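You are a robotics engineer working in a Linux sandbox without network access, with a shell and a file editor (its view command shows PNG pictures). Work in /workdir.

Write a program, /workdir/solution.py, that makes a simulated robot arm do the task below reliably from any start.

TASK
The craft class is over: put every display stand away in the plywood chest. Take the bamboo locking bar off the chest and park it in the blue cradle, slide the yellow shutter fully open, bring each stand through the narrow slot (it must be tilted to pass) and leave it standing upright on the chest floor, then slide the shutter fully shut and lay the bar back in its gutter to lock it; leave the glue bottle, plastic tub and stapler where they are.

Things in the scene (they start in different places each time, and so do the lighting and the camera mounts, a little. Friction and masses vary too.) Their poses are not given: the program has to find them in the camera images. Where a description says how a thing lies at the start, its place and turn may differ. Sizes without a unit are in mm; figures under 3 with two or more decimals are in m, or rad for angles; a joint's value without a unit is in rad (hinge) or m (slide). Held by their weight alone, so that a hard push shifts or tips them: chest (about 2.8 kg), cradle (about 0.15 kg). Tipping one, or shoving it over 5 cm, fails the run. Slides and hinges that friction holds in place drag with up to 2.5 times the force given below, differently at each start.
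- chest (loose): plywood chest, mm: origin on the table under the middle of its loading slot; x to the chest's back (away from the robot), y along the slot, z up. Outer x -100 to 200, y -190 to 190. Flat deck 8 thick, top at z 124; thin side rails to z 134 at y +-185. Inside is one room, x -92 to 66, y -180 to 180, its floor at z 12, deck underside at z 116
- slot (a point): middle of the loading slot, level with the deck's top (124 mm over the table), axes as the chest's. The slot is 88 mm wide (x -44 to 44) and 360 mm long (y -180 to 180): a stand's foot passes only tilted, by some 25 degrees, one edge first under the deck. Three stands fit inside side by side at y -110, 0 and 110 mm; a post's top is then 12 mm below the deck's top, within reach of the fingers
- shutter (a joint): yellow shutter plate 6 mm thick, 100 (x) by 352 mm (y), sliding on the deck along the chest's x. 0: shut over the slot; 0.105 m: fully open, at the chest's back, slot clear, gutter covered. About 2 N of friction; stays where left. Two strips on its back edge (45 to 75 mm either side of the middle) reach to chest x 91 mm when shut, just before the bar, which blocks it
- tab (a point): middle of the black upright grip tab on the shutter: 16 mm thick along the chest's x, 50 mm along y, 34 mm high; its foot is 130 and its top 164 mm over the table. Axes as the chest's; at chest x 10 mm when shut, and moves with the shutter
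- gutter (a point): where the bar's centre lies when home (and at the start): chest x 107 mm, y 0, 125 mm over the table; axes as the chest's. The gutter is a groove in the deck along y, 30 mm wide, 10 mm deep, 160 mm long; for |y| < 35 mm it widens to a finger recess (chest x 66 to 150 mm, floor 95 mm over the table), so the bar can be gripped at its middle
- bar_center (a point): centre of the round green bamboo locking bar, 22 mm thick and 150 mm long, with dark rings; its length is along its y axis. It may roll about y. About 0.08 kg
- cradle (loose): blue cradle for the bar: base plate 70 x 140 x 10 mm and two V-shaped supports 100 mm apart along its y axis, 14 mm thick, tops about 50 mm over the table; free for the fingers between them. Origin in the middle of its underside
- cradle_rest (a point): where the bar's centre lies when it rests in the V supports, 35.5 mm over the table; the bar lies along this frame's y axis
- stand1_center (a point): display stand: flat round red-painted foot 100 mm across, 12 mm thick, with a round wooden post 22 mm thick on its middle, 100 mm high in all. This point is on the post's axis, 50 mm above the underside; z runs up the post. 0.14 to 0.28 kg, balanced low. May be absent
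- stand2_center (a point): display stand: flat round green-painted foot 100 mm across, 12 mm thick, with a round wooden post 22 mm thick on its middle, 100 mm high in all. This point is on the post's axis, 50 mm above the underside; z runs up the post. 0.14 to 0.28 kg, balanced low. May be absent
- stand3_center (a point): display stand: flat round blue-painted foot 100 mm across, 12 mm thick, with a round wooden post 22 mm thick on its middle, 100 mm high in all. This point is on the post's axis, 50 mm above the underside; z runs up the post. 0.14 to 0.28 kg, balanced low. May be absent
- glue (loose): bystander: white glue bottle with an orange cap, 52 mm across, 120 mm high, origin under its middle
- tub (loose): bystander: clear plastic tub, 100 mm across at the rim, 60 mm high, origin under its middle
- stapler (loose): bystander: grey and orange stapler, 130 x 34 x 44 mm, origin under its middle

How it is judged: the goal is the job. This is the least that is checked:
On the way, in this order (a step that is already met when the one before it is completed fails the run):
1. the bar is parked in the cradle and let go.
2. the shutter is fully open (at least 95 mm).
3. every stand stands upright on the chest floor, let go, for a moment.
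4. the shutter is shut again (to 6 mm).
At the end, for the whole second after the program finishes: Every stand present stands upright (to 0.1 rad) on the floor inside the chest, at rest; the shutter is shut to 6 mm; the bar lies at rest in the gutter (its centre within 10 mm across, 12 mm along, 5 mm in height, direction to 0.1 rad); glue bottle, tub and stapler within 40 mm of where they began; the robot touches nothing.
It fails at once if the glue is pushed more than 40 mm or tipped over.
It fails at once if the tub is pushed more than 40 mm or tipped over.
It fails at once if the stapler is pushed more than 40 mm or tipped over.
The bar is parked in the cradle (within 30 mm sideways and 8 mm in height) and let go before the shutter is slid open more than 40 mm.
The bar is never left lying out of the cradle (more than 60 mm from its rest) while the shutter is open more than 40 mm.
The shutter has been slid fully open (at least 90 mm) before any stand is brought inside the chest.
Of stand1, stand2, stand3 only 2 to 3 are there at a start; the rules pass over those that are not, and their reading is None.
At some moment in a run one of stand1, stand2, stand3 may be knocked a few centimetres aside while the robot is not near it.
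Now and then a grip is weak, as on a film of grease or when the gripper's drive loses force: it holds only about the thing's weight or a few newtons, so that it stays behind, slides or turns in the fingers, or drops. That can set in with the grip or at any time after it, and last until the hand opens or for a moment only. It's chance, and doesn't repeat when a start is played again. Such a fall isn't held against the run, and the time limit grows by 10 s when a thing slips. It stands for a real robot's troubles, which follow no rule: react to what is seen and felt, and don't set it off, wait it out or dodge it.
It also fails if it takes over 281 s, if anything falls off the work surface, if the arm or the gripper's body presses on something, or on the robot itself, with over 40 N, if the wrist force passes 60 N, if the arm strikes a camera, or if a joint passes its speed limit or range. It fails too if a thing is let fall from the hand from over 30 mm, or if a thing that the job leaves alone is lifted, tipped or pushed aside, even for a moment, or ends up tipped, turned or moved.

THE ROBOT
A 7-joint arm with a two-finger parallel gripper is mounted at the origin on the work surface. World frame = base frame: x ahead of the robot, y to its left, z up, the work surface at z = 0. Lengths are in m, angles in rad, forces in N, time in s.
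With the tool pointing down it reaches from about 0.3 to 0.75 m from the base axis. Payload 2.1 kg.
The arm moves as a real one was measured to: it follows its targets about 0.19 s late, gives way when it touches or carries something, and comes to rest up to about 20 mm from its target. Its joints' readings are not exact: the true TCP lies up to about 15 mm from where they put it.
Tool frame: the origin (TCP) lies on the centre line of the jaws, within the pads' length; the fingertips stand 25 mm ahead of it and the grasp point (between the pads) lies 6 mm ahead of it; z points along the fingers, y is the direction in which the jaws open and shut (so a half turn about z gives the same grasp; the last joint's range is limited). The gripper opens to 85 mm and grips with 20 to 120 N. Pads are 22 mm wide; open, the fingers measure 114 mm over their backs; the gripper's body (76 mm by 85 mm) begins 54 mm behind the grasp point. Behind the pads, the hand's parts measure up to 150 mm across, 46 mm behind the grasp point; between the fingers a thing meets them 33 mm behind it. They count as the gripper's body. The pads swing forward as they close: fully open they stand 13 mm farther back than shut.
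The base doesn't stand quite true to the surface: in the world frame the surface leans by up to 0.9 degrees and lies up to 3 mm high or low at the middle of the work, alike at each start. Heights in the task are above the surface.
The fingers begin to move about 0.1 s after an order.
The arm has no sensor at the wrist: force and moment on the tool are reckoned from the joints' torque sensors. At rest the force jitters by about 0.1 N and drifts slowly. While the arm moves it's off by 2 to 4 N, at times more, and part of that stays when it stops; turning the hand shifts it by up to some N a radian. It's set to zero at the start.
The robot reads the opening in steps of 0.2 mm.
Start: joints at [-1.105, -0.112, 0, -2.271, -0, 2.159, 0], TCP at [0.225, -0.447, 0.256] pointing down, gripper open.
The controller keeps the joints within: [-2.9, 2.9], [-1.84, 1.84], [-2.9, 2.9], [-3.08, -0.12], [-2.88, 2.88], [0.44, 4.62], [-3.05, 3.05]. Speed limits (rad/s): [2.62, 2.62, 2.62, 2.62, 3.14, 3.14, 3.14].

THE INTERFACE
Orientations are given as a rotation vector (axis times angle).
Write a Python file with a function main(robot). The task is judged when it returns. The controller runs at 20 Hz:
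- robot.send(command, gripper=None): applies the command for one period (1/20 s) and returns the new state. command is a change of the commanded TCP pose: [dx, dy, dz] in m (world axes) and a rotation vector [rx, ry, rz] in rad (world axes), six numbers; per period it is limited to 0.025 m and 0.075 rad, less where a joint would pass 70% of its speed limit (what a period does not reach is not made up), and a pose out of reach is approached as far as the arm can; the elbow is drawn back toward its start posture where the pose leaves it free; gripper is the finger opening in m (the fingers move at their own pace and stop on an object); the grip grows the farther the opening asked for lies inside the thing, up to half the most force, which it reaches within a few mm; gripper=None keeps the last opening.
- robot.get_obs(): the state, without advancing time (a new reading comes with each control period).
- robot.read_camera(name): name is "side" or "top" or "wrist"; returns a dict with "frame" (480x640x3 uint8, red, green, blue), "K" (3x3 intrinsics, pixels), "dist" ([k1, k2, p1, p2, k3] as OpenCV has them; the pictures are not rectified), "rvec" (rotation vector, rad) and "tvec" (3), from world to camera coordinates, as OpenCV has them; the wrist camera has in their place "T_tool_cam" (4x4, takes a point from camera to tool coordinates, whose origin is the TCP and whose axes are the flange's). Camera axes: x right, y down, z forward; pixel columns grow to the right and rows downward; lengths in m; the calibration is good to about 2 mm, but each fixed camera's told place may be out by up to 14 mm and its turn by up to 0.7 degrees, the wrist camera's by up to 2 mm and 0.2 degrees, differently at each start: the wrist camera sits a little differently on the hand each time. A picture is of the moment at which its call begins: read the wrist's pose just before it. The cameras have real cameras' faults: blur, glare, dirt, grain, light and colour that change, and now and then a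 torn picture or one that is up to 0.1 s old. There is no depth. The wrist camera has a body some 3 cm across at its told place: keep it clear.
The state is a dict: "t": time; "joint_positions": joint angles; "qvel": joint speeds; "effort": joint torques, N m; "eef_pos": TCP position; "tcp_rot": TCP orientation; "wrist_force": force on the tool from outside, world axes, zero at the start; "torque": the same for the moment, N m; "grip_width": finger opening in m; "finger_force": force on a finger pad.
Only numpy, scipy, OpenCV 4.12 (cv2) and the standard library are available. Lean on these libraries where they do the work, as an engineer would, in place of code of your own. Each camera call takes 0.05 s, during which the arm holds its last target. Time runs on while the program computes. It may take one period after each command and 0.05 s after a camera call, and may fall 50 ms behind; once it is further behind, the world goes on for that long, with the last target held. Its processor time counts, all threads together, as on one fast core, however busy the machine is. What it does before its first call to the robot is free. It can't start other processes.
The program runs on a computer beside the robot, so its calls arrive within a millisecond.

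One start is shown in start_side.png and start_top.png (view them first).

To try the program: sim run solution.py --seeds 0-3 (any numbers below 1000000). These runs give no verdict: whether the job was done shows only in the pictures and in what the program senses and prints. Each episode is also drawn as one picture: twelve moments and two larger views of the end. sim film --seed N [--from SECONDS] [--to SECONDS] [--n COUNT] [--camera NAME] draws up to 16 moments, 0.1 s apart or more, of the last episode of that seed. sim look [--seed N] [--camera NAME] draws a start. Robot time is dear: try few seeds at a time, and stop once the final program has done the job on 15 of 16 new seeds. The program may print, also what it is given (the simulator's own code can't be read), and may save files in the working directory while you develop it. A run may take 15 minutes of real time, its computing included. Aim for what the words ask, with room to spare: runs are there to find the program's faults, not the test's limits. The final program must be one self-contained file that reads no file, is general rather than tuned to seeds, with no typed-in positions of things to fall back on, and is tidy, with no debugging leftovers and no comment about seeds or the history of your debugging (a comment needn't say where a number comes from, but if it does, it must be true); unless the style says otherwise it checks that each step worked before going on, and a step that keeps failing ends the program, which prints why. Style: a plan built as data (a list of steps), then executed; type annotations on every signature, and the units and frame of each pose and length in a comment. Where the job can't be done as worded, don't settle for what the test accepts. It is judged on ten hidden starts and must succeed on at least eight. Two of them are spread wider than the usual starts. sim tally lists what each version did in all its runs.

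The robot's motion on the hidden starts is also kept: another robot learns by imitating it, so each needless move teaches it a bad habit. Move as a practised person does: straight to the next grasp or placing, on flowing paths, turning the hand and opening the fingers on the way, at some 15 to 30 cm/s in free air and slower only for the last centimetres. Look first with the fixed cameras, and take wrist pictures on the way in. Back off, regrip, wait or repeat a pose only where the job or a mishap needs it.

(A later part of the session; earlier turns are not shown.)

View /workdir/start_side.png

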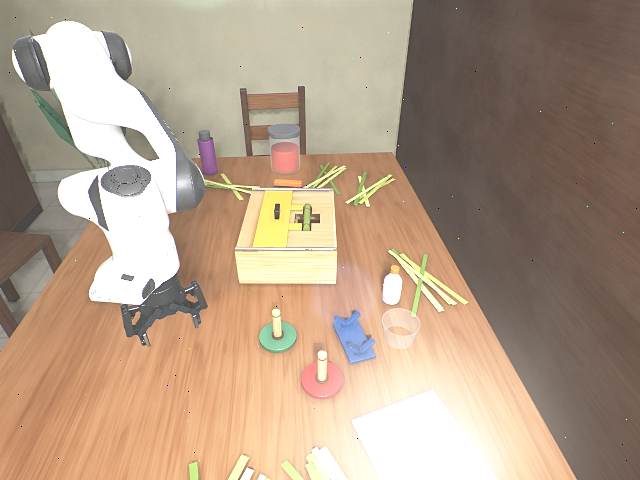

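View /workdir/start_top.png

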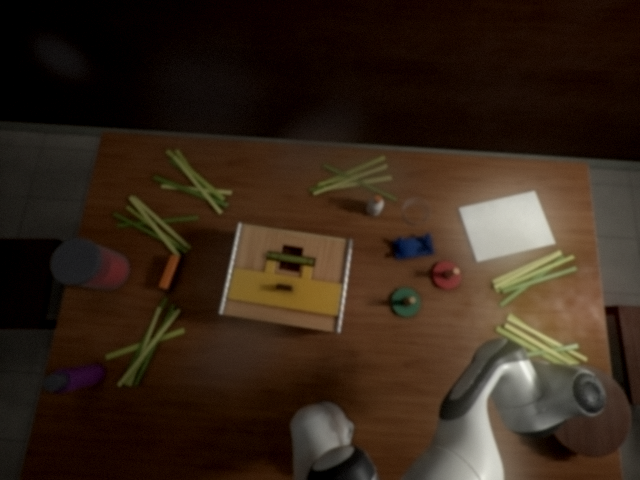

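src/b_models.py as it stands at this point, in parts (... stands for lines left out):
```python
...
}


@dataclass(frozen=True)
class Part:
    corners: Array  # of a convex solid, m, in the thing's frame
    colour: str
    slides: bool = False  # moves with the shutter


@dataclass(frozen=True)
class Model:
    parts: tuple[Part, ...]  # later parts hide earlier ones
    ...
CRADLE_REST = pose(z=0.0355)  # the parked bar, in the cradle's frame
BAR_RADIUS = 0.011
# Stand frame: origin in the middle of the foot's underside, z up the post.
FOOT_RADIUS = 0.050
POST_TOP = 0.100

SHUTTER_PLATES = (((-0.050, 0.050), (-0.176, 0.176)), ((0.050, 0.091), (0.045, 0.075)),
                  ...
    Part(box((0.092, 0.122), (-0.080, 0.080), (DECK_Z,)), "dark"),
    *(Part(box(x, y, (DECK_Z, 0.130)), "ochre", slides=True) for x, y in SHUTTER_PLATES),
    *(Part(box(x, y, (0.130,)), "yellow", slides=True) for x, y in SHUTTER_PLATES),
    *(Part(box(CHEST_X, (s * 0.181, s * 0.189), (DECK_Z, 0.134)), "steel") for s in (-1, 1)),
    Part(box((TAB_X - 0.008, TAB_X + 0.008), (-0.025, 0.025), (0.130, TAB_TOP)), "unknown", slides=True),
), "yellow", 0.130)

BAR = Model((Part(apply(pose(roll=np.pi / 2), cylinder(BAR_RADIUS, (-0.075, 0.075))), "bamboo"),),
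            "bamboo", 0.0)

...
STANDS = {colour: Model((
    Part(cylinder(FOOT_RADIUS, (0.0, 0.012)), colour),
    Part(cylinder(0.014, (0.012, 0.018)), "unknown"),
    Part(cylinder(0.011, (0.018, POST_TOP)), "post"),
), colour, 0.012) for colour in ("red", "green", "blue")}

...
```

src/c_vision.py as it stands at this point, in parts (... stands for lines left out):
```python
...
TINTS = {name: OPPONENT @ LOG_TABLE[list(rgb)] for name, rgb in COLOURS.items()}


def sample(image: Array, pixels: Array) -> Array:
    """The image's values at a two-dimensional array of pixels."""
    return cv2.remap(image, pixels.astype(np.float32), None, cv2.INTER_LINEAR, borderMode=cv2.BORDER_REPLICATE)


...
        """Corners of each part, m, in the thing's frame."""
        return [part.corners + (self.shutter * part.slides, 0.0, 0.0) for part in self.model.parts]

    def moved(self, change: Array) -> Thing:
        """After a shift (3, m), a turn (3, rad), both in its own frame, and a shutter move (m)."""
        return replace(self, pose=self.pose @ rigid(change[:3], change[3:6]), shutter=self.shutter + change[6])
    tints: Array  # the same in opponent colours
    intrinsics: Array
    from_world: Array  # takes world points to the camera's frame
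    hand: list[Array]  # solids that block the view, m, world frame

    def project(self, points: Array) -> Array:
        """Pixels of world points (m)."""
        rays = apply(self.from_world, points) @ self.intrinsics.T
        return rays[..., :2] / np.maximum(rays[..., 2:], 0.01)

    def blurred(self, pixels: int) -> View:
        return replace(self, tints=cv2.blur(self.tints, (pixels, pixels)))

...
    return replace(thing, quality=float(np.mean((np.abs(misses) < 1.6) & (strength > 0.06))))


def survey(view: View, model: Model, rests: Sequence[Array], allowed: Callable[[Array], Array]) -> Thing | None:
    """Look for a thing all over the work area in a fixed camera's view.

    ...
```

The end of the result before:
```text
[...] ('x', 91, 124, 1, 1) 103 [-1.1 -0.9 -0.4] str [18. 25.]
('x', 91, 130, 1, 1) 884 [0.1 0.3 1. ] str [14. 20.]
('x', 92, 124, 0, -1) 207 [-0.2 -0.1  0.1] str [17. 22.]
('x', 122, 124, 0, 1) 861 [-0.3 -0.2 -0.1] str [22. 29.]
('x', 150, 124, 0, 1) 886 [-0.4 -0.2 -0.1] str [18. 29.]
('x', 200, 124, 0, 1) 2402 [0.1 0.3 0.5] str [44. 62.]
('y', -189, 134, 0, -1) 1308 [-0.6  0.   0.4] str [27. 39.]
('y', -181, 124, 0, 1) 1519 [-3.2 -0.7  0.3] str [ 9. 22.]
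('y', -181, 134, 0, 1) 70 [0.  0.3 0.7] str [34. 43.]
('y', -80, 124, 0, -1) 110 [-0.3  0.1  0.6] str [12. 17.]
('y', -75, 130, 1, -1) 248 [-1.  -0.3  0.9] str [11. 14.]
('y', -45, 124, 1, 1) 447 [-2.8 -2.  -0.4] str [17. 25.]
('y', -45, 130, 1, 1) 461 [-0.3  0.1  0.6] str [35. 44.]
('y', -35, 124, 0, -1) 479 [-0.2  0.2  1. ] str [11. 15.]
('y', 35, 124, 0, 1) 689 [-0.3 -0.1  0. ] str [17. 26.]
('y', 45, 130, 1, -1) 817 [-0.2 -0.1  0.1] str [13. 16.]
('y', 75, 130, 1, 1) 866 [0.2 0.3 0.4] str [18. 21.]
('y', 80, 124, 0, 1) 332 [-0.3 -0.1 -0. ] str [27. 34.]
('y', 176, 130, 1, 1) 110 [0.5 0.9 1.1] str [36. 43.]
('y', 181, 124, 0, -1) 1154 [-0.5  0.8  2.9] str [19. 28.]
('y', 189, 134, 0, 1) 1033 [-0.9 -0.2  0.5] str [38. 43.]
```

```bash
cd /workdir; cat > opt.py <<'E'
import numpy as np
from slot import clr
from scipy.optimize import minimize
def path(P):
    P=np.array(P,float);tcp=np.c_[P[:,0]-89*np.sin(P[:,2]),P[:,1]+89*np.cos(P[:,2]),P[:,2]]
    L=np.r_[0,np.cumsum(np.linalg.norm(np.diff(tcp,axis=0)*[1,1,200],axis=1))];s=np.arange(-20,L[-1]+20,3.)
    h=np.hanning(14)[1:-1];h/=h.sum()
    C=np.array([np.convolve(np.interp(s,L,c),h,'valid') for c in tcp.T]).T
    F=np.c_[C[:,0]+89*np.sin(C[:,2]),C[:,1]-89*np.cos(C[:,2]),np.degrees(C[:,2])]
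    return np.array([clr(*f) for f in F]),L[-1]
P0=[(22,150,.55),(17,126,.55),(-5,110,.52),(-13,101,.3),(-15,92,.1),(-11,70,0)]
print(path(P0)[0].round(1),path(P0)[1])
mk=lambda x:[(24,145,.56),(x[0],x[1],.56),(x[2],x[3],x[4]/100),(x[5],x[6],x[7]/100),(-11,80,0)]
def f(x):
    c,L=path(mk(x));return np.log(np.exp(-2*c).sum())/2+.005*L
r=minimize(f,[17,126,-7,110,50,-15,98,20],method='Powell',options=dict(maxfev=500,xtol=.1))
print(np.round(mk(r.x),2),path(mk(r.x))[0].round(1),path(mk(r.x))[1])
E
python3 opt.py
```

```text
[18.9 18.2 17.2 16.2 15.4 14.7 14.  13.1 12.1 11.4 10.9 10.9 11.3 11.6
 11.8 12.  12.1 12.2 11.5 10.6  9.6  8.8  8.1  7.5  7.1  7.   7.1  7.4
  7.7  7.9  8.2  8.5  8.7  8.8  9.1  9.5  9.9 10.2 10.4 10.6 10.7 10.9
 11.  11.  11.2 11.6 12.1 12.9 13.9 15.3 16.2 16.8 17.4 18.1 18.8 19.5
 20.2 20.7 21.2 21.6] 170.22425193602885
[[ 24.   145.     0.56]
 [  8.72 114.17   0.56]
 [-10.92 108.68   0.5 ]
 [-15.23  95.82   0.23]
 [-11.    80.     0.  ]] [18.9 18.2 17.4 16.4 15.3 14.1 12.8 11.9 11.7 12.1 13.  13.7 12.8 12.3
 12.  11.9 11.9 11.9 11.7 11.5 11.2 11.1 10.6 10.4 10.2 10.2 10.2 10.1
 10.1 10.1 10.1 10.1 10.2 10.2 10.3 10.4 10.5 10.7 10.9 11.2 11.6 11.8
 11.7 11.7 12.  12.5 13.2 14.  15.  16.  17.1 18.2 18.9 19.6 20.2 20.8
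 21.2 21.6] 164.61819665457529
```

```bash
cd /workdir; python3 - <<'E'
s=open('src/b_models.py').read()
s=s.replace('''    *(Part(box(CHEST_X, (s * 0.181, s * 0.189), (DECK_Z, 0.134)), "steel") for s in (-1, 1)),
''','''    *(Part(box(CHEST_X, (s * 0.181, s * 0.189), (DECK_Z, 0.134)), "unknown") for s in (-1, 1)),
    *(Part(box(CHEST_X, (s * 0.181, s * 0.189), (0.134,)), "steel") for s in (-1, 1)),
''')
s=s.replace('''BAR = Model''','''# What lies behind and in front of a stand that is seen through the open slot.
ROOM = Model((Part(box(CHEST_X, CHEST_Y, (FLOOR_Z, DECK_Z)), "inside"),), "inside", FLOOR_Z)
DECK = Model(tuple(Part(box(x, CHEST_Y, (0.116, 0.126)), "unknown") for x in ((-0.1, -0.042), (0.042, 0.2))),
             "unknown", DECK_Z)

BAR = Model''')
s=s.replace("FOOT_RADIUS = 0.050","FOOT_RADIUS = 0.050\nPOST_RADIUS = 0.011").replace("cylinder(0.011, (0.018","cylinder(POST_RADIUS, (0.018")
open('src/b_models.py','w').write(s)

s=open('src/c_vision.py').read()
s=s.replace('''    def moved(self, change''','''    def within(self, frame: Array) -> Thing:
        """The thing with its pose given in `frame`."""
        return replace(self, pose=relative(frame, self.pose))

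    def moved(self, change''')
s=s.replace('''    def blurred(self''','''    def within(self, frame: Array) -> View:
        """The view with `frame` in the place of the world's."""
        return replace(self, from_world=self.from_world @ frame,
                       hand=[apply(np.linalg.inv(frame), solid) for solid in self.hand])

    def blurred(self''')
s=s.replace('''    hand: list[Array]  # solids that block the view, m, world frame
''','''    hand: list[Array]  # solids that block the view, m, world frame
''')
i=s.index("def survey")
s=s[:i]+'''def survey(view: View, model: Model, rests: Sequence[Array], allowed: Callable[[Array], Array],
           blur: int = 3) -> Thing | None:
    """Look for a thing all over the work area, in a view blurred over `blur` pixels.

    `rests` are the poses it may lie in above the world's origin, all at one height; `allowed`
    picks out the points on the table (m, world frame) worth trying. The quality returned is
    the `support` of the best match.
    """
    rivals = sorted({"red", "green", "blue", "yellow"} - {model.colour, "green" if model is BAR else ""})
    paints = np.array([TINTS[colour] - TINTS["table"] for colour in (model.colour, *rivals)])
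    paints /= np.linalg.norm(paints, axis=1, keepdims=True)
    soft = view.blurred(blur)
    spots = view.project(WORK_AREA + apply(rests[0], (0.0, 0.0, model.height)))
    shown = np.all((spots > 0) & (spots < view.tints.shape[1::-1]), axis=2)
    seen = sample(soft.tints, spots)
    likeness = (seen - np.median(seen[shown][::9], axis=0)) @ paints.T
    painted = shown & (likeness[..., 0] > np.maximum(0.8 * likeness.max(axis=2), 0.1))
    places = WORK_AREA[cv2.dilate(painted.astype(np.uint8), np.ones((3, 3))) > 0]
    places = places[(np.abs(np.linalg.norm(places, axis=1) - 0.53) < 0.30) & allowed(places)]
    if not len(places):
        return None
    best, best_score = None, 0.0
    for rest in rests:
        outline = trace(view, Thing(model, pose(*np.median(places, axis=0)) @ rest), count=60)
        if outline is None:
            continue
        points = places[:, None].astype(np.float32) + apply(rest, outline.points).astype(np.float32)
        projection = view.intrinsics @ view.from_world[:3]
        steps = outline.steps(soft, cv2.perspectiveTransform(points, projection), 0.5 * blur + 0.5)
        hue = (outline.filters @ paints[0] > 0).astype(np.float32) @ steps @ paints.T
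        scores = support(np.einsum("tpc,pc->tp", steps, outline.filters)) * (hue.argmax(axis=1) == 0)
        if scores.max() > best_score:
            best, best_score = Thing(model, pose(*places[scores.argmax()]) @ rest), scores.max()
    best = best and refine(view, best, np.diag([0.02, 0.02, 0.001, 0.0, 0.0, 0.1, 0.0]), (blur + 1, 3, 3))
    outline = best and trace(view, best)
    if outline is None:
        return None
    pixels = outline.pixels(view, best)[0]
    return replace(best, quality=float(support(outline.contrast(view, pixels[None], 2.0))[0]))


@dataclass(frozen=True)
class Leeway:
    """How far a thing may be from where it is expected."""
    moves: Array  # grid to search, see `search`
    counts: tuple[int, ...]
    freedom: Array  # see `refine`
    resting: bool = True  # it lies on something, so each fit starts from the expected height and lean


class Tracker:
    """Follows one thing through wrist pictures, trusting only sightings that agree."""

    def __init__(self, thing: Thing, leeway: Leeway) -> None:
        self.thing = thing
        self.expect(leeway)

    def expect(self, leeway: Leeway) -> None:
        """Start afresh, keeping the estimate only as the place to look."""
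        self.leeway = leeway
        self.anchor = coordinates(self.thing.pose)
        self.sightings: deque[Thing] = deque(maxlen=4)
        self.confirmed = False

    def look(self, view: View, behind: Sequence[Thing] = (), ahead: Sequence[Thing] = ()) -> Thing | None:
        """Update the estimate from a picture; returns what this picture alone showed."""
        start = self.thing
        if self.leeway.resting:
            start = replace(start, pose=pose(*np.where((0, 0, 1, 0, 1, 1), self.anchor, coordinates(start.pose))))
        outline = trace(view, start, behind, ahead, count=70)
        if outline is None:
            return None
        start = search(view, start, outline, self.leeway.moves, self.leeway.counts)
        seen = refine(view, start, self.leeway.freedom, (12, 8, 5, 3), behind, ahead)
        if seen is None or seen.quality < 0.5:
            return None
        self.sightings.appendleft(seen)
        marks = np.array([[*apply(s.pose, (0.0, 0.0, s.model.height)), s.shutter] for s in self.sightings])
        agree = np.linalg.norm(marks[:, None] - marks, axis=2) < 0.004
        group = [s for s, same in zip(self.sightings, agree[agree.sum(axis=1).argmax()]) if same][:3]
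        offset = np.mean([coordinates(relative(group[0].pose, s.pose)) for s in group], axis=0)
        self.thing = replace(group[0], pose=group[0].pose @ pose(*offset),
                             shutter=float(np.mean([s.shutter for s in group])))
        self.confirmed = len(group) > 1 and group[0] is seen
        return seen


'''
s=s.replace('''

def sample(''','''# Points on the table (m, world frame) at which things are looked for.
WORK_AREA = np.stack(np.meshgrid(np.arange(0.0, 0.85, 0.008), np.arange(-0.70, 0.70, 0.008), 0.0), -1)[:, :, 0]


def sample(''',1)
open('src/c_vision.py','w').write(s)

s=open('src/d_arm.py').read()
i=s.index("RESPONSE =");j=s.index("TRIM_GAIN,")
s=s[:i]+'''RESPONSE = np.array([-0.01, -0.01, -0.015, -0.015, -0.005, 0.005, 0.035, 0.07, 0.12, 0.175, 0.22, 0.225,
                     0.155, 0.05, 0.0])
JOINT_LAG = np.array([-0.015, 0.04, -0.03, 0.04, -0.025, 0.035, -0.02])  # beyond that response, s
JOINT_DRAG = np.array([0.002, 0.002, 0.0, 0.003, 0.011, 0.011, 0.015])  # how far friction holds back, rad
DRAG_TRAVEL = 0.015  # joint travel over which friction turns round, rad
'''+s[j:]
s=s.replace("YAW_ARM, TILT_ARM = 0.20, 0.20  # path length that a turn of the hand counts for, m/rad","TURN_LENGTH = 0.20  # path length that a turn of the hand counts for, m/rad")
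i=s.index("class Arm:")
s=s[:i]+'''class Arm:
    """Steers the TCP along smoothed paths and trims away the arm's own tracking error.

    A course is the `coordinates` (m, rad, world frame) of the tool turned the right way up.
    """

    def __init__(self, robot: Any) -> None:
        self.robot = robot
        self.state = robot.get_obs()
        self.sent = self.tool  # the commanded TCP pose
        self.opening = self.width  # the commanded finger opening, m
        self.trim = np.zeros(6)
        self.drag = np.zeros(7)  # which way friction acts in each joint, -1 to 1
        self.readings = deque([self.state["wrist_force"]], maxlen=3)
        self.bias = np.zeros(3)  # force reading without contact, N, world axes
        self.lead = deque([self.course] * len(SMOOTHING), maxlen=len(SMOOTHING))  # the unsmoothed path
        self.aims = deque([self.course] * len(RESPONSE), maxlen=len(RESPONSE))  # the smoothed path

    @property
    def tool(self) -> Array:
        return rigid(self.state["eef_pos"], self.state["tcp_rot"])

    @property
    def course(self) -> Array:
        return coordinates(self.tool @ DOWN)

    @property
    def expected(self) -> Array:
        """The course the TCP would have now if nothing held it back."""
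        return RESPONSE @ np.array(self.aims)

    @property
    def goal(self) -> Array:
        """The TCP pose at which the path so far ends."""
        return pose(*self.lead[-1]) @ DOWN

    @property
    def width(self) -> float:
        return float(self.state["grip_width"])

    def tare(self) -> None:
        self.bias = np.mean(self.readings, axis=0)

    def near(self, tool: Array, distance: float) -> bool:
        """Whether the TCP is within `distance` (m) of this pose."""
        return bool(np.linalg.norm((tool - self.tool)[:3, 3]) < distance)

    def over(self, tool: Array, distance: float) -> bool:
        """Whether the TCP is within `distance` (m) of the line of approach to this pose."""
        return bool(np.linalg.norm(relative(tool, self.tool)[:2, 3]) < distance)

    def lined_up(self, tool: Array, distance: float) -> bool:
        """The same for the smoothed path, which the TCP is about to follow."""
        return bool(np.linalg.norm(relative(tool, pose(*self.aims[-1]))[:2, 3]) < distance)

    def pressed_home(self) -> bool:
        """Whether the TCP has had the time to get to the path's end."""
        return bool(np.linalg.norm((self.expected - self.lead[-1])[:3]) < 0.001)

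    def picture(self, camera: str, frames: int = 1) -> View:
        """A view from this camera: the median of so many frames."""
        tool, width = self.tool, self.width
        pictures = [self.robot.read_camera(camera) for _ in range(frames)]
        frame = np.sort([picture["frame"] for picture in pictures], axis=0)[frames // 2] if frames > 1 \\
            else pictures[0]["frame"]
        self.catch_up()
        return make_view({**pictures[0], "frame": frame}, tool, width)

    def catch_up(self) -> None:
        """Account for the periods that passed with the last target held."""
        before, self.state = self.state["t"], self.robot.get_obs()
        self.aims.extend([self.aims[-1]] * round((self.state["t"] - before) / PERIOD))

    def tick(self, lead: Array, trimming: bool = True) -> None:
        """Run one period, with the unsmoothed path at course `lead`."""
        self.catch_up()
        error = self.expected - self.course
        self.trim = np.clip(self.trim + TRIM_RATE * PERIOD * error * trimming, -TRIM_LIMIT, TRIM_LIMIT)
        before = SMOOTHING @ np.array(self.lead)
        self.lead.append(lead)
        aim = SMOOTHING @ np.array(self.lead)
        rates = jacobian(self.state["joint_positions"], self.course)
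        travel = np.linalg.pinv(rates) @ (aim - before)
        self.drag += (np.sign(travel) - self.drag) * np.minimum(np.abs(travel) / DRAG_TRAVEL, 1.0)
        allowance = rates @ (JOINT_LAG * travel / PERIOD + JOINT_DRAG * self.drag)
        target = pose(*(aim + allowance + self.trim + TRIM_GAIN * error)) @ DOWN
        shift = (target - self.sent)[:3, 3]
        turn = Rotation.from_matrix(target[:3, :3] @ self.sent[:3, :3].T).as_rotvec()
        shift *= MAX_SHIFT / max(np.linalg.norm(shift), MAX_SHIFT)
        turn *= MAX_TURN / max(np.linalg.norm(turn), MAX_TURN)
        self.sent[:3, :3] = Rotation.from_rotvec(turn).as_matrix() @ self.sent[:3, :3]
        self.sent[:3, 3] += shift
        self.state = self.robot.send(np.r_[shift, turn], self.opening)
        self.readings.append(self.state["wrist_force"])
        self.aims.append(aim)

    def halt(self, course: Array | None = None) -> None:
        """Drop the rest of the path and stop at `course`, or else where the arm is heading."""
        if course is not None:
            self.aims.extend([course] * len(RESPONSE))
        self.lead.extend([self.aims[-1]] * len(SMOOTHING))

    def follow(self, legs: Sequence[Leg], watch: Callable[[], None] = lambda: None,
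               until: Callable[[], bool] = lambda: True, limit: float = BUMP_FORCE) -> bool:
        """Run along the legs, calling `watch` each period; False if a force over `limit` (N) stops it.

        The arm is still under way when the last leg has been laid out, so that the next path
        flows on from it. `until` keeps this call going beyond that, for a short while at most.
        """
        def advance(leg: Leg) -> float:
            """Go one period toward the leg's goal; returns the periods that were still needed."""
            gap = coordinates(leg.goal() @ DOWN) - self.lead[-1]
            needed = np.linalg.norm(np.r_[gap[:3], TURN_LENGTH * gap[3:]]) / (leg.speed * PERIOD)
            self.tick(self.lead[-1] + gap / (needed if needed > 1.3 else 1.0))
            if np.linalg.norm(self.state["wrist_force"] - self.bias) > limit:
                raise Contact
            watch()
            return needed

        try:
            for leg in legs:
                self.opening = self.opening if leg.opening is None else leg.opening
                waited = 0
                while (needed := advance(leg)) > 1.3 or not leg.ready():
                    waited += needed <= 1.3
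                    if waited > PATIENCE:
                        raise Setback("the wrist camera could not make sure of the goal")
            for _ in range(PATIENCE):
                if until():
                    break
                advance(legs[-1])
        except Contact:
            self.halt(self.course)
            return False
        return True

    def go(self, legs: Sequence[Leg], watch: Callable[[], None] = lambda: None,
           until: Callable[[], bool] = lambda: True) -> None:
        """`follow` a path on which nothing should be touched."""
        if not self.follow(legs, watch, until):
            raise Setback("bumped into something")

    def grip(self, opening: float) -> None:
        """Move the fingers to this opening (m), or as far as they go, with the arm at rest."""
        self.opening = opening
        for count in range(PATIENCE):
            before = self.width
            self.tick(self.lead[-1], trimming=False)
            stopped = count > 3 and abs(self.width - before) < 0.0005
            if stopped or abs(self.width - opening) < 0.008 or (count > 1 and self.state["finger_force"] > 40):
                break


'''
s=s.replace('''@dataclass(frozen=True)
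class Leg''','''class Contact(Exception):
    """The force on the tool passed the limit set for a path."""


@dataclass(frozen=True)
class Leg''')
s=s.replace('''DOWN = pose''','''MAX_SHIFT, MAX_TURN = 0.02, 0.07  # per period, m and rad
BUMP_FORCE = 18.0  # stops a move through free air, N
PATIENCE = 30  # periods to wait for something that is about to happen
DOWN = pose''')
open('src/d_arm.py','w').write(s)
E
cat > src/e_job.py <<'E'
# ---------------------------------------------------------------------------------- steps

# TCP poses for the grasps, each in the frame of the thing grasped.
BAR_GRASP = pose(z=0.011, yaw=-np.pi / 2) @ DOWN  # jaws across the bar
TAB_GRASP = pose(TAB_X, 0.0, TAB_TOP, yaw=-np.pi / 2) @ DOWN  # chest frame, shutter shut
POST_GRASP = pose(z=0.089) @ DOWN
NARROW, WIDE, FULLY_OPEN = 0.042, 0.056, 0.085  # finger openings: bar and tab, post, for a free view, m
CLEAR_Z = 0.220  # TCP height over the table at which the empty hand clears everything, m
CARRY_Z = 0.185  # the same for a carried bar's centre or stand's underside, m
LOOKOUT_Z = 0.320  # TCP height over the table for finding a lost thing, m
TOUCH_FORCE = 10.0  # stops a move near or onto things, N
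FIRM_GRIP = 15.0  # least finger force of a sound grip, N

# The foot's way through the slot, in the chest's frame: x (m), z (m), and how far the post leans
# to the front (rad). The low edge goes under the front deck, then the stand rights itself.
SLOT_PATH = ((0.024, 0.145, 0.56), (0.009, 0.1145, 0.56), (-0.011, 0.1085, 0.50), (-0.015, 0.096, 0.23),
             (-0.011, 0.080, 0.0))
PLACE_X = SLOT_PATH[-1][0]  # where the stands go, m, chest frame
PLACES_Y = (0.115, 0.0, -0.115)

FIXED_CAMERAS = {"side": 0.60, "top": 0.45}  # and the least `survey` quality that counts as a find

# Unit changes of a pose, see `Thing.moved`. SWING turns a stand about the grasp point.
X, Y, Z, ROLL, PITCH, YAW, SLIDE = np.eye(7)
SWING = PITCH - 0.083 * X


def leeway(grid: Sequence[tuple[Array, int]], *freedom: Array, resting: bool = True) -> Leeway:
    """From (step, count) pairs to search and the likely errors to fit (m and rad)."""
    return Leeway(np.array([step for step, _ in grid]), tuple(count for _, count in grid), np.array(freedom), resting)


CHEST_ROUGH = leeway([(.005 * X, 8), (.005 * Y, 8), (.01 * Z, 1)],
                     .01 * X, .01 * Y, .01 * Z, .015 * ROLL, .015 * PITCH, .03 * YAW)
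CHEST_KNOWN = leeway([(.004 * X, 4), (.004 * Y, 4)],
                     .01 * X, .01 * Y, .002 * Z, .008 * ROLL, .008 * PITCH, .01 * YAW, .001 * SLIDE)
SHUTTER_MOVED = leeway([(.003 * SLIDE, 35), (.003 * X, 2)],
                       .003 * X, .003 * Y, .002 * Z, .005 * ROLL, .005 * PITCH, .01 * YAW, .01 * SLIDE)
CRADLE_ROUGH = leeway([(.005 * X, 8), (.005 * Y, 8)], .01 * X, .01 * Y, .002 * Z, .05 * YAW)
BAR_SEATED = leeway([(.003 * X, 3), (.003 * Y, 7)], .005 * X, .005 * Y, .0005 * Z, .03 * YAW)
BAR_LOOSE = leeway([(.004 * X, 8), (.004 * Y, 8)], .01 * X, .01 * Y, .002 * Z, .1 * YAW)
BAR_HELD = leeway([(.003 * Y, 5)], .001 * X, .005 * Y, .002 * Z, .01 * ROLL, .005 * YAW, resting=False)
STAND_ROUGH = leeway([(.006 * X, 12), (.006 * Y, 12), (.01 * Z, 1)], .01 * X, .01 * Y, .01 * Z)
STAND_PLACED = leeway([(.004 * X, 3), (.004 * Y, 3)], .005 * X, .005 * Y, .003 * Z, .02 * ROLL, .02 * PITCH)
STAND_ASKEW = leeway([(.004 * X, 3), (.004 * Y, 3), (.006 * Z, 2)],
                     .01 * X, .01 * Y, .01 * Z, .15 * ROLL, .15 * PITCH, resting=False)
STAND_HELD = leeway([(.05 * SWING, 10), (.004 * Z, 7)], .0005 * X, .002 * Y, .005 * Z, .08 * SWING, resting=False)


def raised(matrix: Array, height: float) -> Array:
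    """The pose lifted by `height` (m)."""
    return pose(z=height) @ matrix


def levelled(matrix: Array) -> Array:
    """The pose without its lean."""
    return pose(*matrix[:3, 3], heading(matrix))


def turns(count: int, span: float, rest: Array) -> list[Array]:
    """The pose `rest` turned about the vertical in `count` even steps over `span` (rad)."""
    return [pose(yaw=span * ((k + 0.5) / count - 0.5)) @ rest for k in range(count)]


def handy(thing: Thing) -> Thing:
    """A thing that is alike after a half turn, turned the way that suits the wrist."""
    if -np.pi / 4 <= heading(thing.pose) < 3 * np.pi / 4:
        return thing
    return replace(thing, pose=thing.pose @ pose(yaw=np.pi))


def chest_distance(chest: Thing, points: Array) -> Array:
    """Level distance (m) from world points to the chest's footprint, negative inside."""
    local = apply(np.linalg.inv(levelled(chest.pose)), points)[..., :2]
    beyond = np.maximum((CHEST_X[0], CHEST_Y[0]) - local, local - (CHEST_X[1], CHEST_Y[1]))
    return np.linalg.norm(np.maximum(beyond, 0.0), axis=-1) + np.minimum(beyond.max(axis=-1), 0.0)


def find(views: dict[str, View], model: Model, rests: Sequence[Array],
         allowed: Callable[[Array], Array], bonus: float = 0.0) -> Thing | None:
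    """A thing's rough pose from the fixed cameras, averaged where they agree; see `survey`.

    The quality returned is the margin by which it counts as found, after adding `bonus`.
    """
    found = [replace(thing, quality=thing.quality + bonus - FIXED_CAMERAS[name])
             for name, view in views.items() if (thing := survey(view, model, rests, allowed))]
    best = max(found, key=lambda thing: thing.quality, default=None)
    if best is None or best.quality < 0.0:
        return None
    places = np.array([thing.pose[:3, 3] for thing in found]) - best.pose[:3, 3]
    return replace(best, pose=pose(*places[np.linalg.norm(places, axis=1) < 0.05].mean(axis=0)) @ best.pose)


class Job:
    """What is known about the scene, and the steps that change it."""

    chest: Tracker
    cradle: Tracker
    bar: Tracker  # in the frame of `bar_holder`, or in the world's if that is None
    bar_holder: Tracker | None

    def __init__(self, robot: Any) -> None:
        self.arm = Arm(robot)
        self.stands: dict[str, Thing] = {}
        self.stowed: set[str] = set()
        self.held: Tracker | None = None  # the carried thing, in the tool's frame
        self.grasped_at = self.arm.tool  # TCP pose at which it was picked up
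        self.way_out: list[Array] = []  # TCP poses that lead it back out of the slot
        self.weak_periods = 0  # how long the grip has been weak
        self.lost_at: Array | None = None  # where the present step's thing was lost, m, world frame
        self.looked_at = -1.0  # time of the last wrist picture, s
        self.looked_from = self.arm.tool  # and the TCP pose then

    # ----- looking

    def fixed_views(self) -> dict[str, View]:
        return {name: self.arm.picture(name, frames=3) for name in FIXED_CAMERAS}

    def survey_scene(self) -> None:
        """Find the chest, the cradle and the stands roughly."""
        views = self.fixed_views()
        chest = find(views, CHEST, turns(13, 1.5, pose()), lambda points: points[:, 0] > 0.2, bonus=0.15)
        if chest is None:
            raise Setback("the chest is not to be seen")
        cradle = find(views, CRADLE, turns(13, np.pi, pose()), lambda points: chest_distance(chest, points) > 0.0)
        if cradle is None:
            raise Setback("the cradle is not to be seen")
        self.chest, self.cradle = Tracker(chest, CHEST_ROUGH), Tracker(handy(cradle), CRADLE_ROUGH)
        self.seat_bar(self.chest, GUTTER)
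        stands = {colour: stand for colour, model in STANDS.items()
                  if (stand := find(views, model, [pose()], self.on_table))}
        if len(stands) < 2:
            raise Setback("fewer than two stands are to be seen")
        self.stands = dict(sorted(stands.items(), key=lambda item: chest_distance(chest, item[1].pose[:3, 3])))

    def on_table(self, points: Array) -> Array:
        """Which of these world points (m) are free of the chest and the cradle."""
        to_cradle = np.linalg.norm((points - self.cradle.thing.pose[:3, 3])[..., :2], axis=-1)
        return (chest_distance(self.chest.thing, points) > 0.0) & (to_cradle > 0.055)

    def on_chest(self, points: Array) -> Array:
        return chest_distance(self.chest.thing, points) < 0.0

    def glance(self) -> View | None:
        """A wrist picture, unless the last one is quite fresh."""
        if self.arm.state["t"] - self.looked_at < 0.17:
            return None
        self.looked_at, self.looked_from = self.arm.state["t"], self.arm.tool
        return self.arm.picture("wrist")

    def look_past_load(self, view: View, target: Tracker) -> None:
        """Sight the carried thing, and the thing it is being brought to."""
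        target.look(view, ahead=[replace(self.held.thing, pose=self.looked_from @ self.held.thing.pose)])
        self.held.look(view.within(self.looked_from), [target.thing.within(self.looked_from)])

    def seat_bar(self, holder: Tracker, seat: Array) -> None:
        """Expect the bar at pose `seat` in the frame of the chest or the cradle."""
        self.bar_holder, self.bar = holder, Tracker(Thing(BAR, seat), BAR_SEATED)

    def bar_pose(self) -> Array:
        return levelled(self.bar_holder.thing.pose @ self.bar.thing.pose if self.bar_holder else self.bar.thing.pose)

    def look_at_bar(self, view: View) -> None:
        if self.bar_holder is None:
            self.bar.look(view, [self.chest.thing])
        elif seen := self.bar_holder.look(view, ahead=[Thing(BAR, self.bar_pose())]):
            self.bar.look(view.within(seen.pose), [seen.within(seen.pose)])

    def look_at_stand(self, stand: Tracker, view: View) -> None:
        chest = self.chest.thing
        if self.inside(stand.thing):
            stand.look(view, [replace(chest, model=ROOM)], [replace(chest, model=DECK)])
        else:
            stand.look(view, [chest] if self.on_chest(stand.thing.pose[:3, 3]) else [])

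    def inside(self, stand: Thing) -> bool:
        return bool(self.on_chest(stand.pose[:3, 3]) and stand.within(self.chest.thing.pose).pose[2, 3] < 0.07)

    # ----- moves that the steps share

    def height(self, over_table: float) -> float:
        """World z (m) of a height over the table (m)."""
        return self.chest.thing.pose[2, 3] + over_table

    def at_least(self, tool: Array, over_table: float) -> Array:
        """The TCP pose, lifted if need be to this height over the table (m)."""
        return raised(tool, max(self.height(over_table) - tool[2, 3], 0.0))

    def holding_at(self, goal: Array) -> Array:
        """The TCP pose that puts the held thing at pose `goal`."""
        return goal @ np.linalg.inv(self.held.thing.pose)

    def reach(self, grasp: Callable[[], Array], opening: float, thickness: float, gate: float,
              look: Callable[[View], None], sure: Callable[[], bool]) -> None:
        """Come in to the TCP pose `grasp` with this `opening` (m) and close on a thing this thick (m).

        The hand takes pictures on the way, and goes no nearer than `gate` (m) until it is `sure`.
        """
        def short(distance: float) -> Array:
            return grasp() @ pose(z=-distance)

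        def watch() -> None:
            wanted = not (sure() and self.arm.near(grasp(), gate + 0.045))
            if wanted and self.arm.over(grasp(), 0.08) and (view := self.glance()):
                look(view)

        self.arm.go([Leg(lambda: self.at_least(short(gate + 0.07), CLEAR_Z), FAST, opening),
                     Leg(lambda: short(gate), BRISK, ready=lambda: sure() and self.arm.lined_up(grasp(), 0.006))],
                    watch)
        self.arm.tare()
        goal = grasp()
        if not self.arm.follow([Leg(lambda: goal, GENTLE)], until=lambda: self.arm.near(goal, 0.0025),
                               limit=TOUCH_FORCE):
            raise Setback("the fingers met something on the way in")
        self.arm.grip(0.0)
        if abs(self.arm.width - thickness) > 0.004:
            raise Setback("the fingers closed on nothing of the right size")
        self.grasped_at, self.weak_periods = self.arm.goal, 0

    def lift(self) -> list[Leg]:
        """Legs that take the held thing straight up to the carrying height."""
        start = self.arm.goal
        rise = max(self.height(CARRY_Z) - (start @ self.held.thing.pose)[2, 3], 0.04)
        return [Leg(lambda: raised(start, 0.02), BRISK), Leg(lambda: raised(start, rise), FAST)]

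    def feel_grip(self) -> None:
        """Notice a thing that has gone from the fingers, and count how long the grip is weak."""
        self.weak_periods = self.weak_periods + 1 if self.arm.state["finger_force"] < FIRM_GRIP else 0
        if self.arm.width < 0.014:
            raise Setback("it slipped out of the fingers")

    def set_down(self, goal: Array, shortfall: float) -> bool:
        """Lower the held thing onto pose `goal`; whether it came to within `shortfall` (m) of it."""
        tool = self.holding_at(goal)
        self.arm.tare()
        legs = [Leg(lambda: raised(tool, 0.02), GENTLE), Leg(lambda: raised(tool, -0.003), SLOW)]
        self.arm.follow(legs, self.feel_grip, self.arm.pressed_home, TOUCH_FORCE)
        return self.arm.near(tool, shortfall)

    def let_go(self, opening: float, look: Callable[[View], None], done: Callable[[], bool],
               view_from: float = 0.0) -> None:
        """Open to `opening` (m) and withdraw, looking back from `view_from` (m) on until `done`."""
        def watch() -> None:
            if not done() and not self.arm.near(start, view_from) and (view := self.glance()):
                look(view)

        self.lost_at, self.held, self.way_out = self.arm.tool[:3, 3], None, []
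        self.arm.grip(opening)
        self.arm.tare()
        start = self.arm.goal
        self.arm.go([Leg(lambda: self.at_least(raised(start, 0.06), CLEAR_Z), FAST, ready=done)], watch)

    # ----- the bar

    def take_bar(self) -> None:
        def grasp() -> Array:
            return raised(self.bar_pose(), 0.0 if self.bar_holder else 0.006) @ BAR_GRASP

        self.bar.expect(self.bar.leeway)
        self.reach(grasp, NARROW, 2 * BAR_RADIUS, 0.045, self.look_at_bar,
                   lambda: self.bar.confirmed and (self.bar_holder is None or self.bar_holder.confirmed))
        along, _, depth = relative(self.arm.tool, self.bar_pose() @ BAR_GRASP)[:3, 3]
        self.held = Tracker(Thing(BAR, pose(along, 0.0, depth) @ np.linalg.inv(BAR_GRASP)), BAR_HELD)

    def put_bar(self, holder: Tracker, seat: Array, play: float) -> None:
        """Lay the held bar at pose `seat` in the holder's frame, to within `play` (m) along itself."""
        def goal() -> Array:
            return levelled(holder.thing.pose @ seat)

        def above(height: float) -> Array:
            return self.holding_at(raised(goal(), height))

        def sure() -> bool:
            return holder.confirmed and self.held.confirmed

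        def watch() -> None:
            self.feel_grip()
            if self.weak_periods > 1 and self.arm.near(self.grasped_at, 0.04):
                raise Setback("the grip is weak")
            wanted = not (sure() and self.arm.near(above(0.0), 0.07))
            if wanted and self.arm.over(above(0.0), 0.05) and (view := self.glance()):
                self.look_past_load(view, holder)

        self.arm.go([*self.lift(), Leg(lambda: self.at_least(above(0.09), CARRY_Z + 0.015), FAST),
                     Leg(lambda: above(0.035), BRISK,
                         ready=lambda: sure() and self.arm.lined_up(above(0.0), 0.003))], watch)
        if not self.set_down(goal(), 0.007):
            raise Setback("the bar did not go down into its seat")
        self.seat_bar(holder, seat)
        self.let_go(NARROW, self.look_at_bar, lambda: bool(self.bar.sightings))
        across, along, up = np.abs(self.bar.thing.pose - seat)[:3, 3]
        if across > 0.007 or along > play or up > 0.005:
            raise Setback("the bar does not lie in its seat")

    def park_bar(self) -> None:
        """Move the bar into the cradle."""
        if self.lost_at is not None:
            self.find_bar()
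        rough = self.chest.thing
        self.take_bar()
        if not self.cradle.sightings:
            self.cradle = Tracker(self.corrected(self.cradle.thing, rough, self.chest.thing), CRADLE_ROUGH)
        self.cradle.expect(CRADLE_ROUGH)
        self.put_bar(self.cradle, CRADLE_REST, 0.020)

    def lock_chest(self) -> None:
        """Move the bar into the gutter."""
        if self.lost_at is not None:
            self.find_bar()
        self.cradle.expect(CRADLE_ROUGH)
        self.take_bar()
        self.chest.expect(CHEST_KNOWN)
        self.put_bar(self.chest, GUTTER, 0.006)

    @staticmethod
    def corrected(thing: Thing, rough: Thing, exact: Thing) -> Thing:
        """A rough estimate, shifted by the error that another thing's turned out to have."""
        return replace(thing, pose=pose(*(exact.pose - rough.pose)[:3, 3]) @ thing.pose)

    # ----- the shutter

    def slide_shutter(self, goal: float, tolerance: float) -> None:
        """Slide the shutter by its tab to the stop at `goal` (m from shut), to within `tolerance` (m)."""
        def grasp() -> Array:
            chest = self.chest.thing
            return levelled(chest.pose @ pose(chest.shutter) @ TAB_GRASP @ DOWN) @ DOWN

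        self.chest.expect(CHEST_KNOWN if self.lost_at is None else SHUTTER_MOVED)
        self.reach(grasp, NARROW, 0.016, 0.035, self.chest.look, lambda: self.chest.confirmed)
        start, chest = self.arm.goal, self.chest.thing
        axis = chest.pose[:3, 0] * np.sign(goal - SHUTTER_TRAVEL / 2)
        end = pose(*chest.pose[:3, 0] * (goal - chest.shutter)) @ start
        self.arm.tare()
        self.arm.follow([Leg(lambda: pose(*-0.012 * axis) @ end, BRISK), Leg(lambda: pose(*0.003 * axis) @ end, SLOW)],
                        until=lambda: self.arm.pressed_home() and axis @ (end - self.arm.tool)[:3, 3] < 0.0015,
                        limit=BUMP_FORCE)
        self.chest.thing = replace(chest, shutter=chest.shutter + chest.pose[:3, 0] @ (self.arm.tool - start)[:3, 3])
        self.chest.expect(SHUTTER_MOVED)
        self.let_go(NARROW, self.chest.look, lambda: bool(self.chest.sightings))
        if abs(self.chest.thing.shutter - goal) > tolerance:
            raise Setback("the shutter stopped short")

    # ----- the stands

    def post_grasp(self, stand: Thing) -> Array:
        """TCP pose for a stand's post, with the jaws along the slot unless the chest is in the way."""
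        chest = self.chest.thing
        spot = apply(stand.pose, POST_GRASP[:3, 3])
        if self.on_chest(spot):
            axis = relative(levelled(chest.pose), stand.pose)[:3, 2] if lean(stand.pose) > 0.15 else (0.0, 0.0, 1.0)
            return pose(*spot, heading(chest.pose), np.arctan2(axis[0], axis[2]), -np.arcsin(axis[1])) @ DOWN
        for turn in np.linspace(0.0, -np.pi / 2, 19):
            grasp = pose(*spot, heading(chest.pose) + turn) @ DOWN
            if chest_distance(chest, apply(grasp, box((-0.02, 0.02), (-0.075, 0.075), (0.0,)))).min() > 0.015:
                break
        return grasp

    def take_stand(self, colour: str) -> None:
        stand = self.stands[colour]
        tracker = Tracker(stand, STAND_ROUGH if lean(stand.pose) < 0.15 else STAND_ASKEW)
        self.reach(lambda: self.post_grasp(tracker.thing), WIDE, 2 * POST_RADIUS, 0.055,
                   partial(self.look_at_stand, tracker), lambda: tracker.confirmed)
        self.stands[colour] = tracker.thing
        along, _, depth = relative(self.arm.tool, tracker.thing.pose @ POST_GRASP)[:3, 3]
        self.held = Tracker(replace(stand, pose=pose(along, 0.0, depth) @ np.linalg.inv(POST_GRASP)), STAND_HELD)

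    def pass_slot(self, y: float) -> None:
        """Carry the held stand to the slot and through it, at `y` (m, chest frame)."""
        def tool(x: float, z: float, tilt: float, aside: float = 0.0) -> Array:
            return self.holding_at(self.chest.thing.pose @ pose(x, y + aside, z, pitch=-tilt))

        def watch() -> None:
            self.feel_grip()
            if self.weak_periods > 2:
                raise Setback("the grip is weak")
            if self.arm.over(tool(0.0, CARRY_Z, 0.0), 0.13) and (view := self.glance()):
                if self.chest.confirmed and lean(self.looked_from @ DOWN) > 0.15:
                    self.held.look(view.within(self.looked_from), [self.chest.thing.within(self.looked_from)])
                else:
                    self.look_past_load(view, self.chest)
                slip = self.held.thing.pose @ POST_GRASP
                if self.held.confirmed and (lean(slip) > 0.14 or abs(slip[2, 3]) > 0.015):
                    raise Setback("the stand has shifted in the fingers")

        def ready() -> bool:
            return self.chest.confirmed and self.held.confirmed and self.arm.near(tool(*SLOT_PATH[0]), 0.035)

        self.chest.expect(CHEST_KNOWN)
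        aside = float(np.clip(relative(self.chest.thing.pose, self.arm.tool)[1, 3] - y, -0.07, 0.07))
        self.arm.go([*self.lift(), Leg(partial(tool, 0.0, CARRY_Z, 0.0, aside), FAST),
                     Leg(partial(tool, *SLOT_PATH[0]), BRISK, ready=ready)], watch)
        self.way_out = [tool(*point) for point in SLOT_PATH[::-1]]
        self.arm.tare()
        if not self.arm.follow([Leg(partial(tool, *point), SLOW) for point in SLOT_PATH[1:]], self.feel_grip,
                               limit=TOUCH_FORCE):
            raise Setback("the stand caught in the slot")

    def stow_stand(self, colour: str, y: float) -> None:
        """Stand it on the chest's floor at `y` (m, chest frame)."""
        if self.lost_at is not None:
            self.find_stand(colour)
        self.take_stand(colour)
        self.pass_slot(y)
        goal = self.chest.thing.pose @ pose(PLACE_X, y, FLOOR_Z)
        if not self.set_down(goal, 0.025):
            raise Setback("the stand did not get down to the floor")
        placed = Tracker(replace(self.stands[colour], pose=goal), STAND_PLACED)
        self.let_go(WIDE, partial(self.look_at_stand, placed), lambda: bool(placed.sightings), view_from=0.04)
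        self.stands[colour] = placed.thing

    def finish(self) -> None:
        """Let the arm come to rest."""
        goal = self.arm.goal
        self.arm.go([Leg(lambda: goal, FAST)], until=self.arm.pressed_home)

    # ----- mishaps

    def recover(self) -> None:
        """After a setback: put back what is held, and get the open hand clear."""
        self.arm.halt()
        if self.held is not None and self.arm.width > 0.014:
            self.put_back()
        self.lost_at = self.arm.tool[:3, 3]
        self.held, self.way_out = None, []
        self.arm.grip(NARROW if self.arm.opening <= NARROW else self.arm.opening)
        clear = self.at_least(self.arm.goal @ pose(z=-0.05), CLEAR_Z)
        self.arm.follow([Leg(lambda: clear, BRISK)], limit=2 * BUMP_FORCE)

    def put_back(self) -> None:
        pass

    def find_bar(self) -> None:
        pass

    def find_stand(self, colour: str) -> None:
        pass


E
cat > src/f_plan.py <<'E'
# ----------------------------------------------------------------------------------- plan

ATTEMPTS = 4


@dataclass(frozen=True)
class Step:
    name: str
    action: Callable[[], None]  # checks its own result, and raises Setback if it did not work
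    recovery: Callable[[], None] = lambda: None  # makes ready for another try


def make_plan(job: Job) -> list[Step]:
    """The steps for the things that were found. Lengths are in m, in the chest's frame."""
    stowing = [Step(f"stow the {colour} stand", partial(job.stow_stand, colour, y), job.recover)
               for colour, y in zip(job.stands, PLACES_Y[-len(job.stands):])]
    return [
        Step("park the bar in the cradle", job.park_bar, job.recover),
        Step("open the shutter", partial(job.slide_shutter, SHUTTER_TRAVEL, 0.005), job.recover),
        *stowing,
        Step("shut the shutter", partial(job.slide_shutter, 0.0, 0.0035), job.recover),
        Step("lay the bar in the gutter", job.lock_chest, job.recover),
        Step("come to rest", job.finish),
    ]


def execute(job: Job, plan: Sequence[Step]) -> bool:
    """Carry out the steps in turn; False as soon as one keeps failing."""
    for step in plan:
        job.lost_at = None
        for _ in range(ATTEMPTS):
            try:
                step.action()
                break
            except Setback as setback:
                print(f"Trying to {step.name}: {setback}.")
                step.recovery()
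        else:
            print(f"Stopping: could not {step.name} in {ATTEMPTS} tries.")
            return False
    return True


def main(robot: Any) -> None:
    job = Job(robot)
    if execute(job, [Step("find the things", job.survey_scene)]) and execute(job, make_plan(job)):
        print("The stands are put away and the chest is locked.")
E
sed -i 's/^FAST, BRISK, SLOW = .*/FAST, BRISK, GENTLE, SLOW = 0.27, 0.16, 0.10, 0.06  # m\/s, from free air to the last centimetres/' src/d_arm.py
sed -i "s/'withdraw'/'let_go'/" devtail.py
python3 -c "
import numpy as np;print(np.sum([-0.01, -0.01, -0.015, -0.015, -0.005, 0.005, 0.035, 0.07, 0.12, 0.175, 0.22, 0.225,0.155, 0.05, 0.0]))"
OMP_NUM_THREADS=1 python3 t1.py; sh mk.sh; sim run dev.py --seeds 0-1
```

```text
1.0
 0 top  429  230  -7.2 q 0.61   |  633 -220   7.6 q 0.80   |  793  -54 q 0.21    420 -405 q 0.65    608 -374 q 0.70   0.87
 0 sid  413  227  -6.5 q 0.66   |  622 -217   8.9 q 0.91   |  769   -1 q 0.14    411 -404 q 0.95    597 -369 q 0.96   0.69
 1 top  499  254   6.2 q 0.61   |  587 -170   5.8 q 0.82   |  407  620 q 0.19    587 -331 q 0.80    439 -366 q 0.85   0.63
 1 sid  512  217   6.2 q 0.54   |  600 -198   7.0 q 0.95   |   54  472 q 0.29    599 -350 q 0.77    451 -389 q 0.96   0.40
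 2 top  391  253   1.3 q 0.66   |  538 -107  -3.1 q 0.82   |  448 -410 q 0.50    365 -244 q 0.73    632 -324 q 0.80   0.76
 2 sid  398  243   1.2 q 0.63   |  543 -102  -3.8 q 0.97   |  455 -405 q 0.99    371 -234 q 0.95    635 -313 q 0.97   0.98
 3 top  474  170  -6.3 q 0.57   |  691 -130  10.9 q 0.81   |  385 -220 q 0.92    526 -427 q 0.65    535 -167 q 0.83   0.75
 3 sid  474  168  -5.4 q 0.61   |  697 -131  11.2 q 0.96   |  390 -228 q 1.00    534 -435 q 0.90    540 -171 q 0.97   1.03
 4 top  463  108  -3.8 q 0.62   |  591 -276   3.0 q 0.78   |  429 -314 q 0.72    491 -435 q 0.70    415 -180 q 0.80   0.67
 4 sid  458  122  -2.6 q 0.75   |  592 -265   4.8 q 0.97   |  429 -307 q 0.98    491 -427 q 0.93    412 -169 q 0.91   0.75
 5 top  556  147  -5.2 q 0.58   |  646 -214   1.6 q 0.85   |  377 -376 q 0.61    511 -180 q 0.82    481 -493 q 0.73   0.95
 5 sid  552  159  -5.1 q 0.73   |  644 -199   2.2 q 0.97   |  381 -371 q 1.00    510 -167 q 0.94    479 -474 q 0.96   0.43
 6 top  444  249  -1.3 q 0.68   |  582 -211 -14.2 q 0.78   |  429 -348 q 0.63    573  563 q 0.18    564 -398 q 0.78   0.77
 6 sid  458  264  -1.8 q 0.66   |  590 -191 -12.8 q 0.99   |  440 -333 q 0.98    170  666 q 0.47    569 -374 q 0.99   0.69
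 7 top  515  228  -3.0 q 0.54   |  625 -182  -5.1 q 0.79   |  792  -41 q 0.24    470 -231 q 0.70    551 -395 q 0.68   0.66
 7 sid  506  240  -3.2 q 0.59   |  616 -168  -5.4 q 0.96   |  363  644 q 0.42    459 -216 q 0.91    541 -379 q 0.94   0.42
 8 top  473  213   3.8 q 0.57   |  608 -171  -0.9 q 0.71   |  477 -267 q 0.56    621 -333 q 0.64    427 -421 q 0.60   0.71
 8 sid  445  210   4.5 q 0.67   |  584 -168  -0.7 q 0.94   |  457 -269 q 0.98    599 -330 q 0.93    407 -418 q 0.96   0.71
 9 top  473  231   3.9 q 0.72   |  646 -281  -8.8 q 0.86   |  412 -173 q 0.96    519 -408 q 0.75    632 -360 q 0.28   1.14
 9 sid  469  218   3.9 q 0.75   |  642 -286  -7.6 q 0.96   |  409 -177 q 0.99    515 -404 q 0.90    661 -236 q 0.28   0.71
10 top  527  161  -5.2 q 0.61   |  601 -140   8.5 q 0.81   |  509  614 q 0.19    418 -292 q 0.72    555 -332 q 0.77   0.80
10 sid  522  189  -4.5 q 0.74   |  600 -113   9.3 q 0.97   |  474  682 q 0.47    417 -271 q 0.68    554 -308 q 0.95   0.70
11 top  360  282  -6.0 q 0.54   |  521 -123  -2.7 q 0.52   |  232  675 q 0.15    155  644 q 0.17    384 -157 q 0.53   0.60
11 sid  372  295  -5.8 q 0.62   |  538 -111  -3.6 q 0.98   |  489 -474 q 0.99    400 -338 q 0.89    398 -147 q 0.98   0.55
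12 top  480  194  -4.7 q 0.60   |  701 -144 -15.1 q 0.79   |  482  -94 q 0.87    602 -295 q 0.79    417 -375 q 0.77   0.65
12 sid  462  190  -3.7 q 0.60   |  690 -139 -13.4 q 0.99   |  470  -91 q 0.97    592 -286 q 0.96    407 -375 q 0.97   0.64
13 top  546  238  -3.4 q 0.58   |  693 -146  -7.6 q 0.79   |  383 -299 q 0.65    523 -153 q 0.77    687 -225 q 0.27   0.44
13 sid  525  234  -3.1 q 0.65   |  672 -147  -6.3 q 0.99   |  361 -294 q 0.99    502 -148 q 0.95    689  -97 q 0.31   0.54
14 top  461  100   5.7 q 0.68   |  679 -219   7.1 q 0.77   |  504 -393 q 0.67    553 -220 q 0.68    416 -222 q 0.77   0.52
14 sid  457   74   5.9 q 0.82   |  673 -235   7.5 q 0.96   |  500 -414 q 0.98    546 -234 q 0.92    412 -238 q 0.97   0.55
15 top  449  236  -6.1 q 0.61   |  610 -120   7.7 q 0.79   |  418 -112 q 0.82    579 -399 q 0.73    360 -357 q 0.70   0.67
15 sid  446  228  -6.4 q 0.60   |  605 -121   8.1 q 0.96   |  417 -114 q 0.98    572 -389 q 0.87    356 -356 q 0.97   0.60
seed 0: ran (23.13 s, 0.48 s of it while the program computed)
  peaks (forces smoothed over 0.04 s; joint_speed as a share of its limit): {'wrist_N': 5.97, 'joint_speed': 0.31}
  printed:
    [9.5] Trying to park the bar in the cradle: the bar did not go down into its seat.
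    [15.2] Trying to park the bar in the cradle: the wrist camera could not make sure of the goal.
    [18.3] Trying to park the bar in the cradle: the wrist camera could not make sure of the goal.
    [21.4] Trying to park the bar in the cradle: the wrist camera could not make sure of the goal.
    [21.8] Stopping: could not park the bar in the cradle in 4 tries.
    rec 46172
seed 1: ran (32.2 s, 0.65 s of it while the program computed)
  peaks (forces smoothed over 0.04 s; joint_speed as a share of its limit): {'wrist_N': 6.52, 'joint_speed': 0.4}
  printed:
    Traceback (most recent call last):
      File "/workdir/dev.py", line 1189, in main
        try: _main(_R(robot))
             ~~~~~^^^^^^^^^^^
      File "/workdir/dev.py", line 1156, in main
        if execute(job, [Step("find the things", job.survey_scene)]) and execute(job, make_plan(job)):
                                                                         ~~~~~~~^^^^^^^^^^^^^^^^^^^^^
      File "/workdir/dev.py", line 1143, in execute
        step.action()
        ~~~~~~~~~~~^^
      File "/workdir/dev.py", line 1182, in g
        REC['ev'].append((s.arm.state['t'],n));return f(s,*a,**k)
                                                      ~^^^^^^^^^^
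      File "/workdir/dev.py", line 1080, in stow_stand
        self.let_go(WIDE, partial(self.look_at_stand, placed), lambda: bool(placed.sightings), view_from=0.04)
        ~~~~~~~~~~~^^^^^^^^^^^^^^^^^^^^^^^^^^^^^^^^^^^^^^^^^^^^^^^^^^^^^^^^^^^^^^^^^^^^^^^^^^^^^^^^^^^^^^^^^^^
      File "/workdir/dev.py", line 1182, in g
        REC['ev'].append((s.arm.state['t'],n));return f(s,*a,**k)
                                                      ~^^^^^^^^^^
      File "/workdir/dev.py", line 923, in let_go
        self.arm.go([Leg(lambda: self.at_least(raised(start, 0.06), CLEAR_Z), FAST, ready=done)], watch)
        ~~~~~~~~~~~^^^^^^^^^^^^^^^^^^^^^^^^^^^^^^^^^^^^^^^^^^^^^^^^^^^^^^^^^^^^^^^^^^^^^^^^^^^^^^^^^^^^^
      File "/workdir/dev.py", line 659, in go
        if not self.follow(legs, watch, until):
               ~~~~~~~~~~~^^^^^^^^^^^^^^^^^^^^
      File "/workdir/dev.py", line 643, in follow
        while (needed := advance(leg)) > 1.3 or not leg.ready():
                         ~~~~~~~^^^^^
      File "/workdir/dev.py", line 636, in advance
        watch()
        ~~~~~^^
      File "/workdir/dev.py", line 917, in watch
        look(view)
        ~~~~^^^^^^
      File "/workdir/dev.py", line 844, in look_at_stand
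        stand.look(view, [replace(chest, model=ROOM)], [replace(chest, model=DECK)])
        ~~~~~~~~~~^^^^^^^^^^^^^^^^^^^^^^^^^^^^^^^^^^^^^^^^^^^^^^^^^^^^^^^^^^^^^^^^^^
      File "/workdir/dev.py", line 454, in look
        seen = refine(view, start, self.leeway.freedom, (12, 8, 5, 3), behind, ahead)
      File "/workdir/dev.py", line 1178, in refine
        REC['looks'].append((len(REC['pics'])-1,_p(start),_p(r),[_p(t) for t in behind],[_p(t) for t in ahead],view.from_world));return r
                                                                 ~~^^^
      File "/workdir/dev.py", line 1174, in <lambda>
        _p=lambda t:None if t is None else (_n[id(t.model)],t.pose,t.shutter,t.quality)
                                            ~~^^^^^^^^^^^^^
    KeyError: 140402566442640
    
    rec 52892
seed 0 drawn, picture: /workdir/pics/film_22_0.png
seed 1 drawn, picture: /workdir/pics/film_22_1.png
2 run
```

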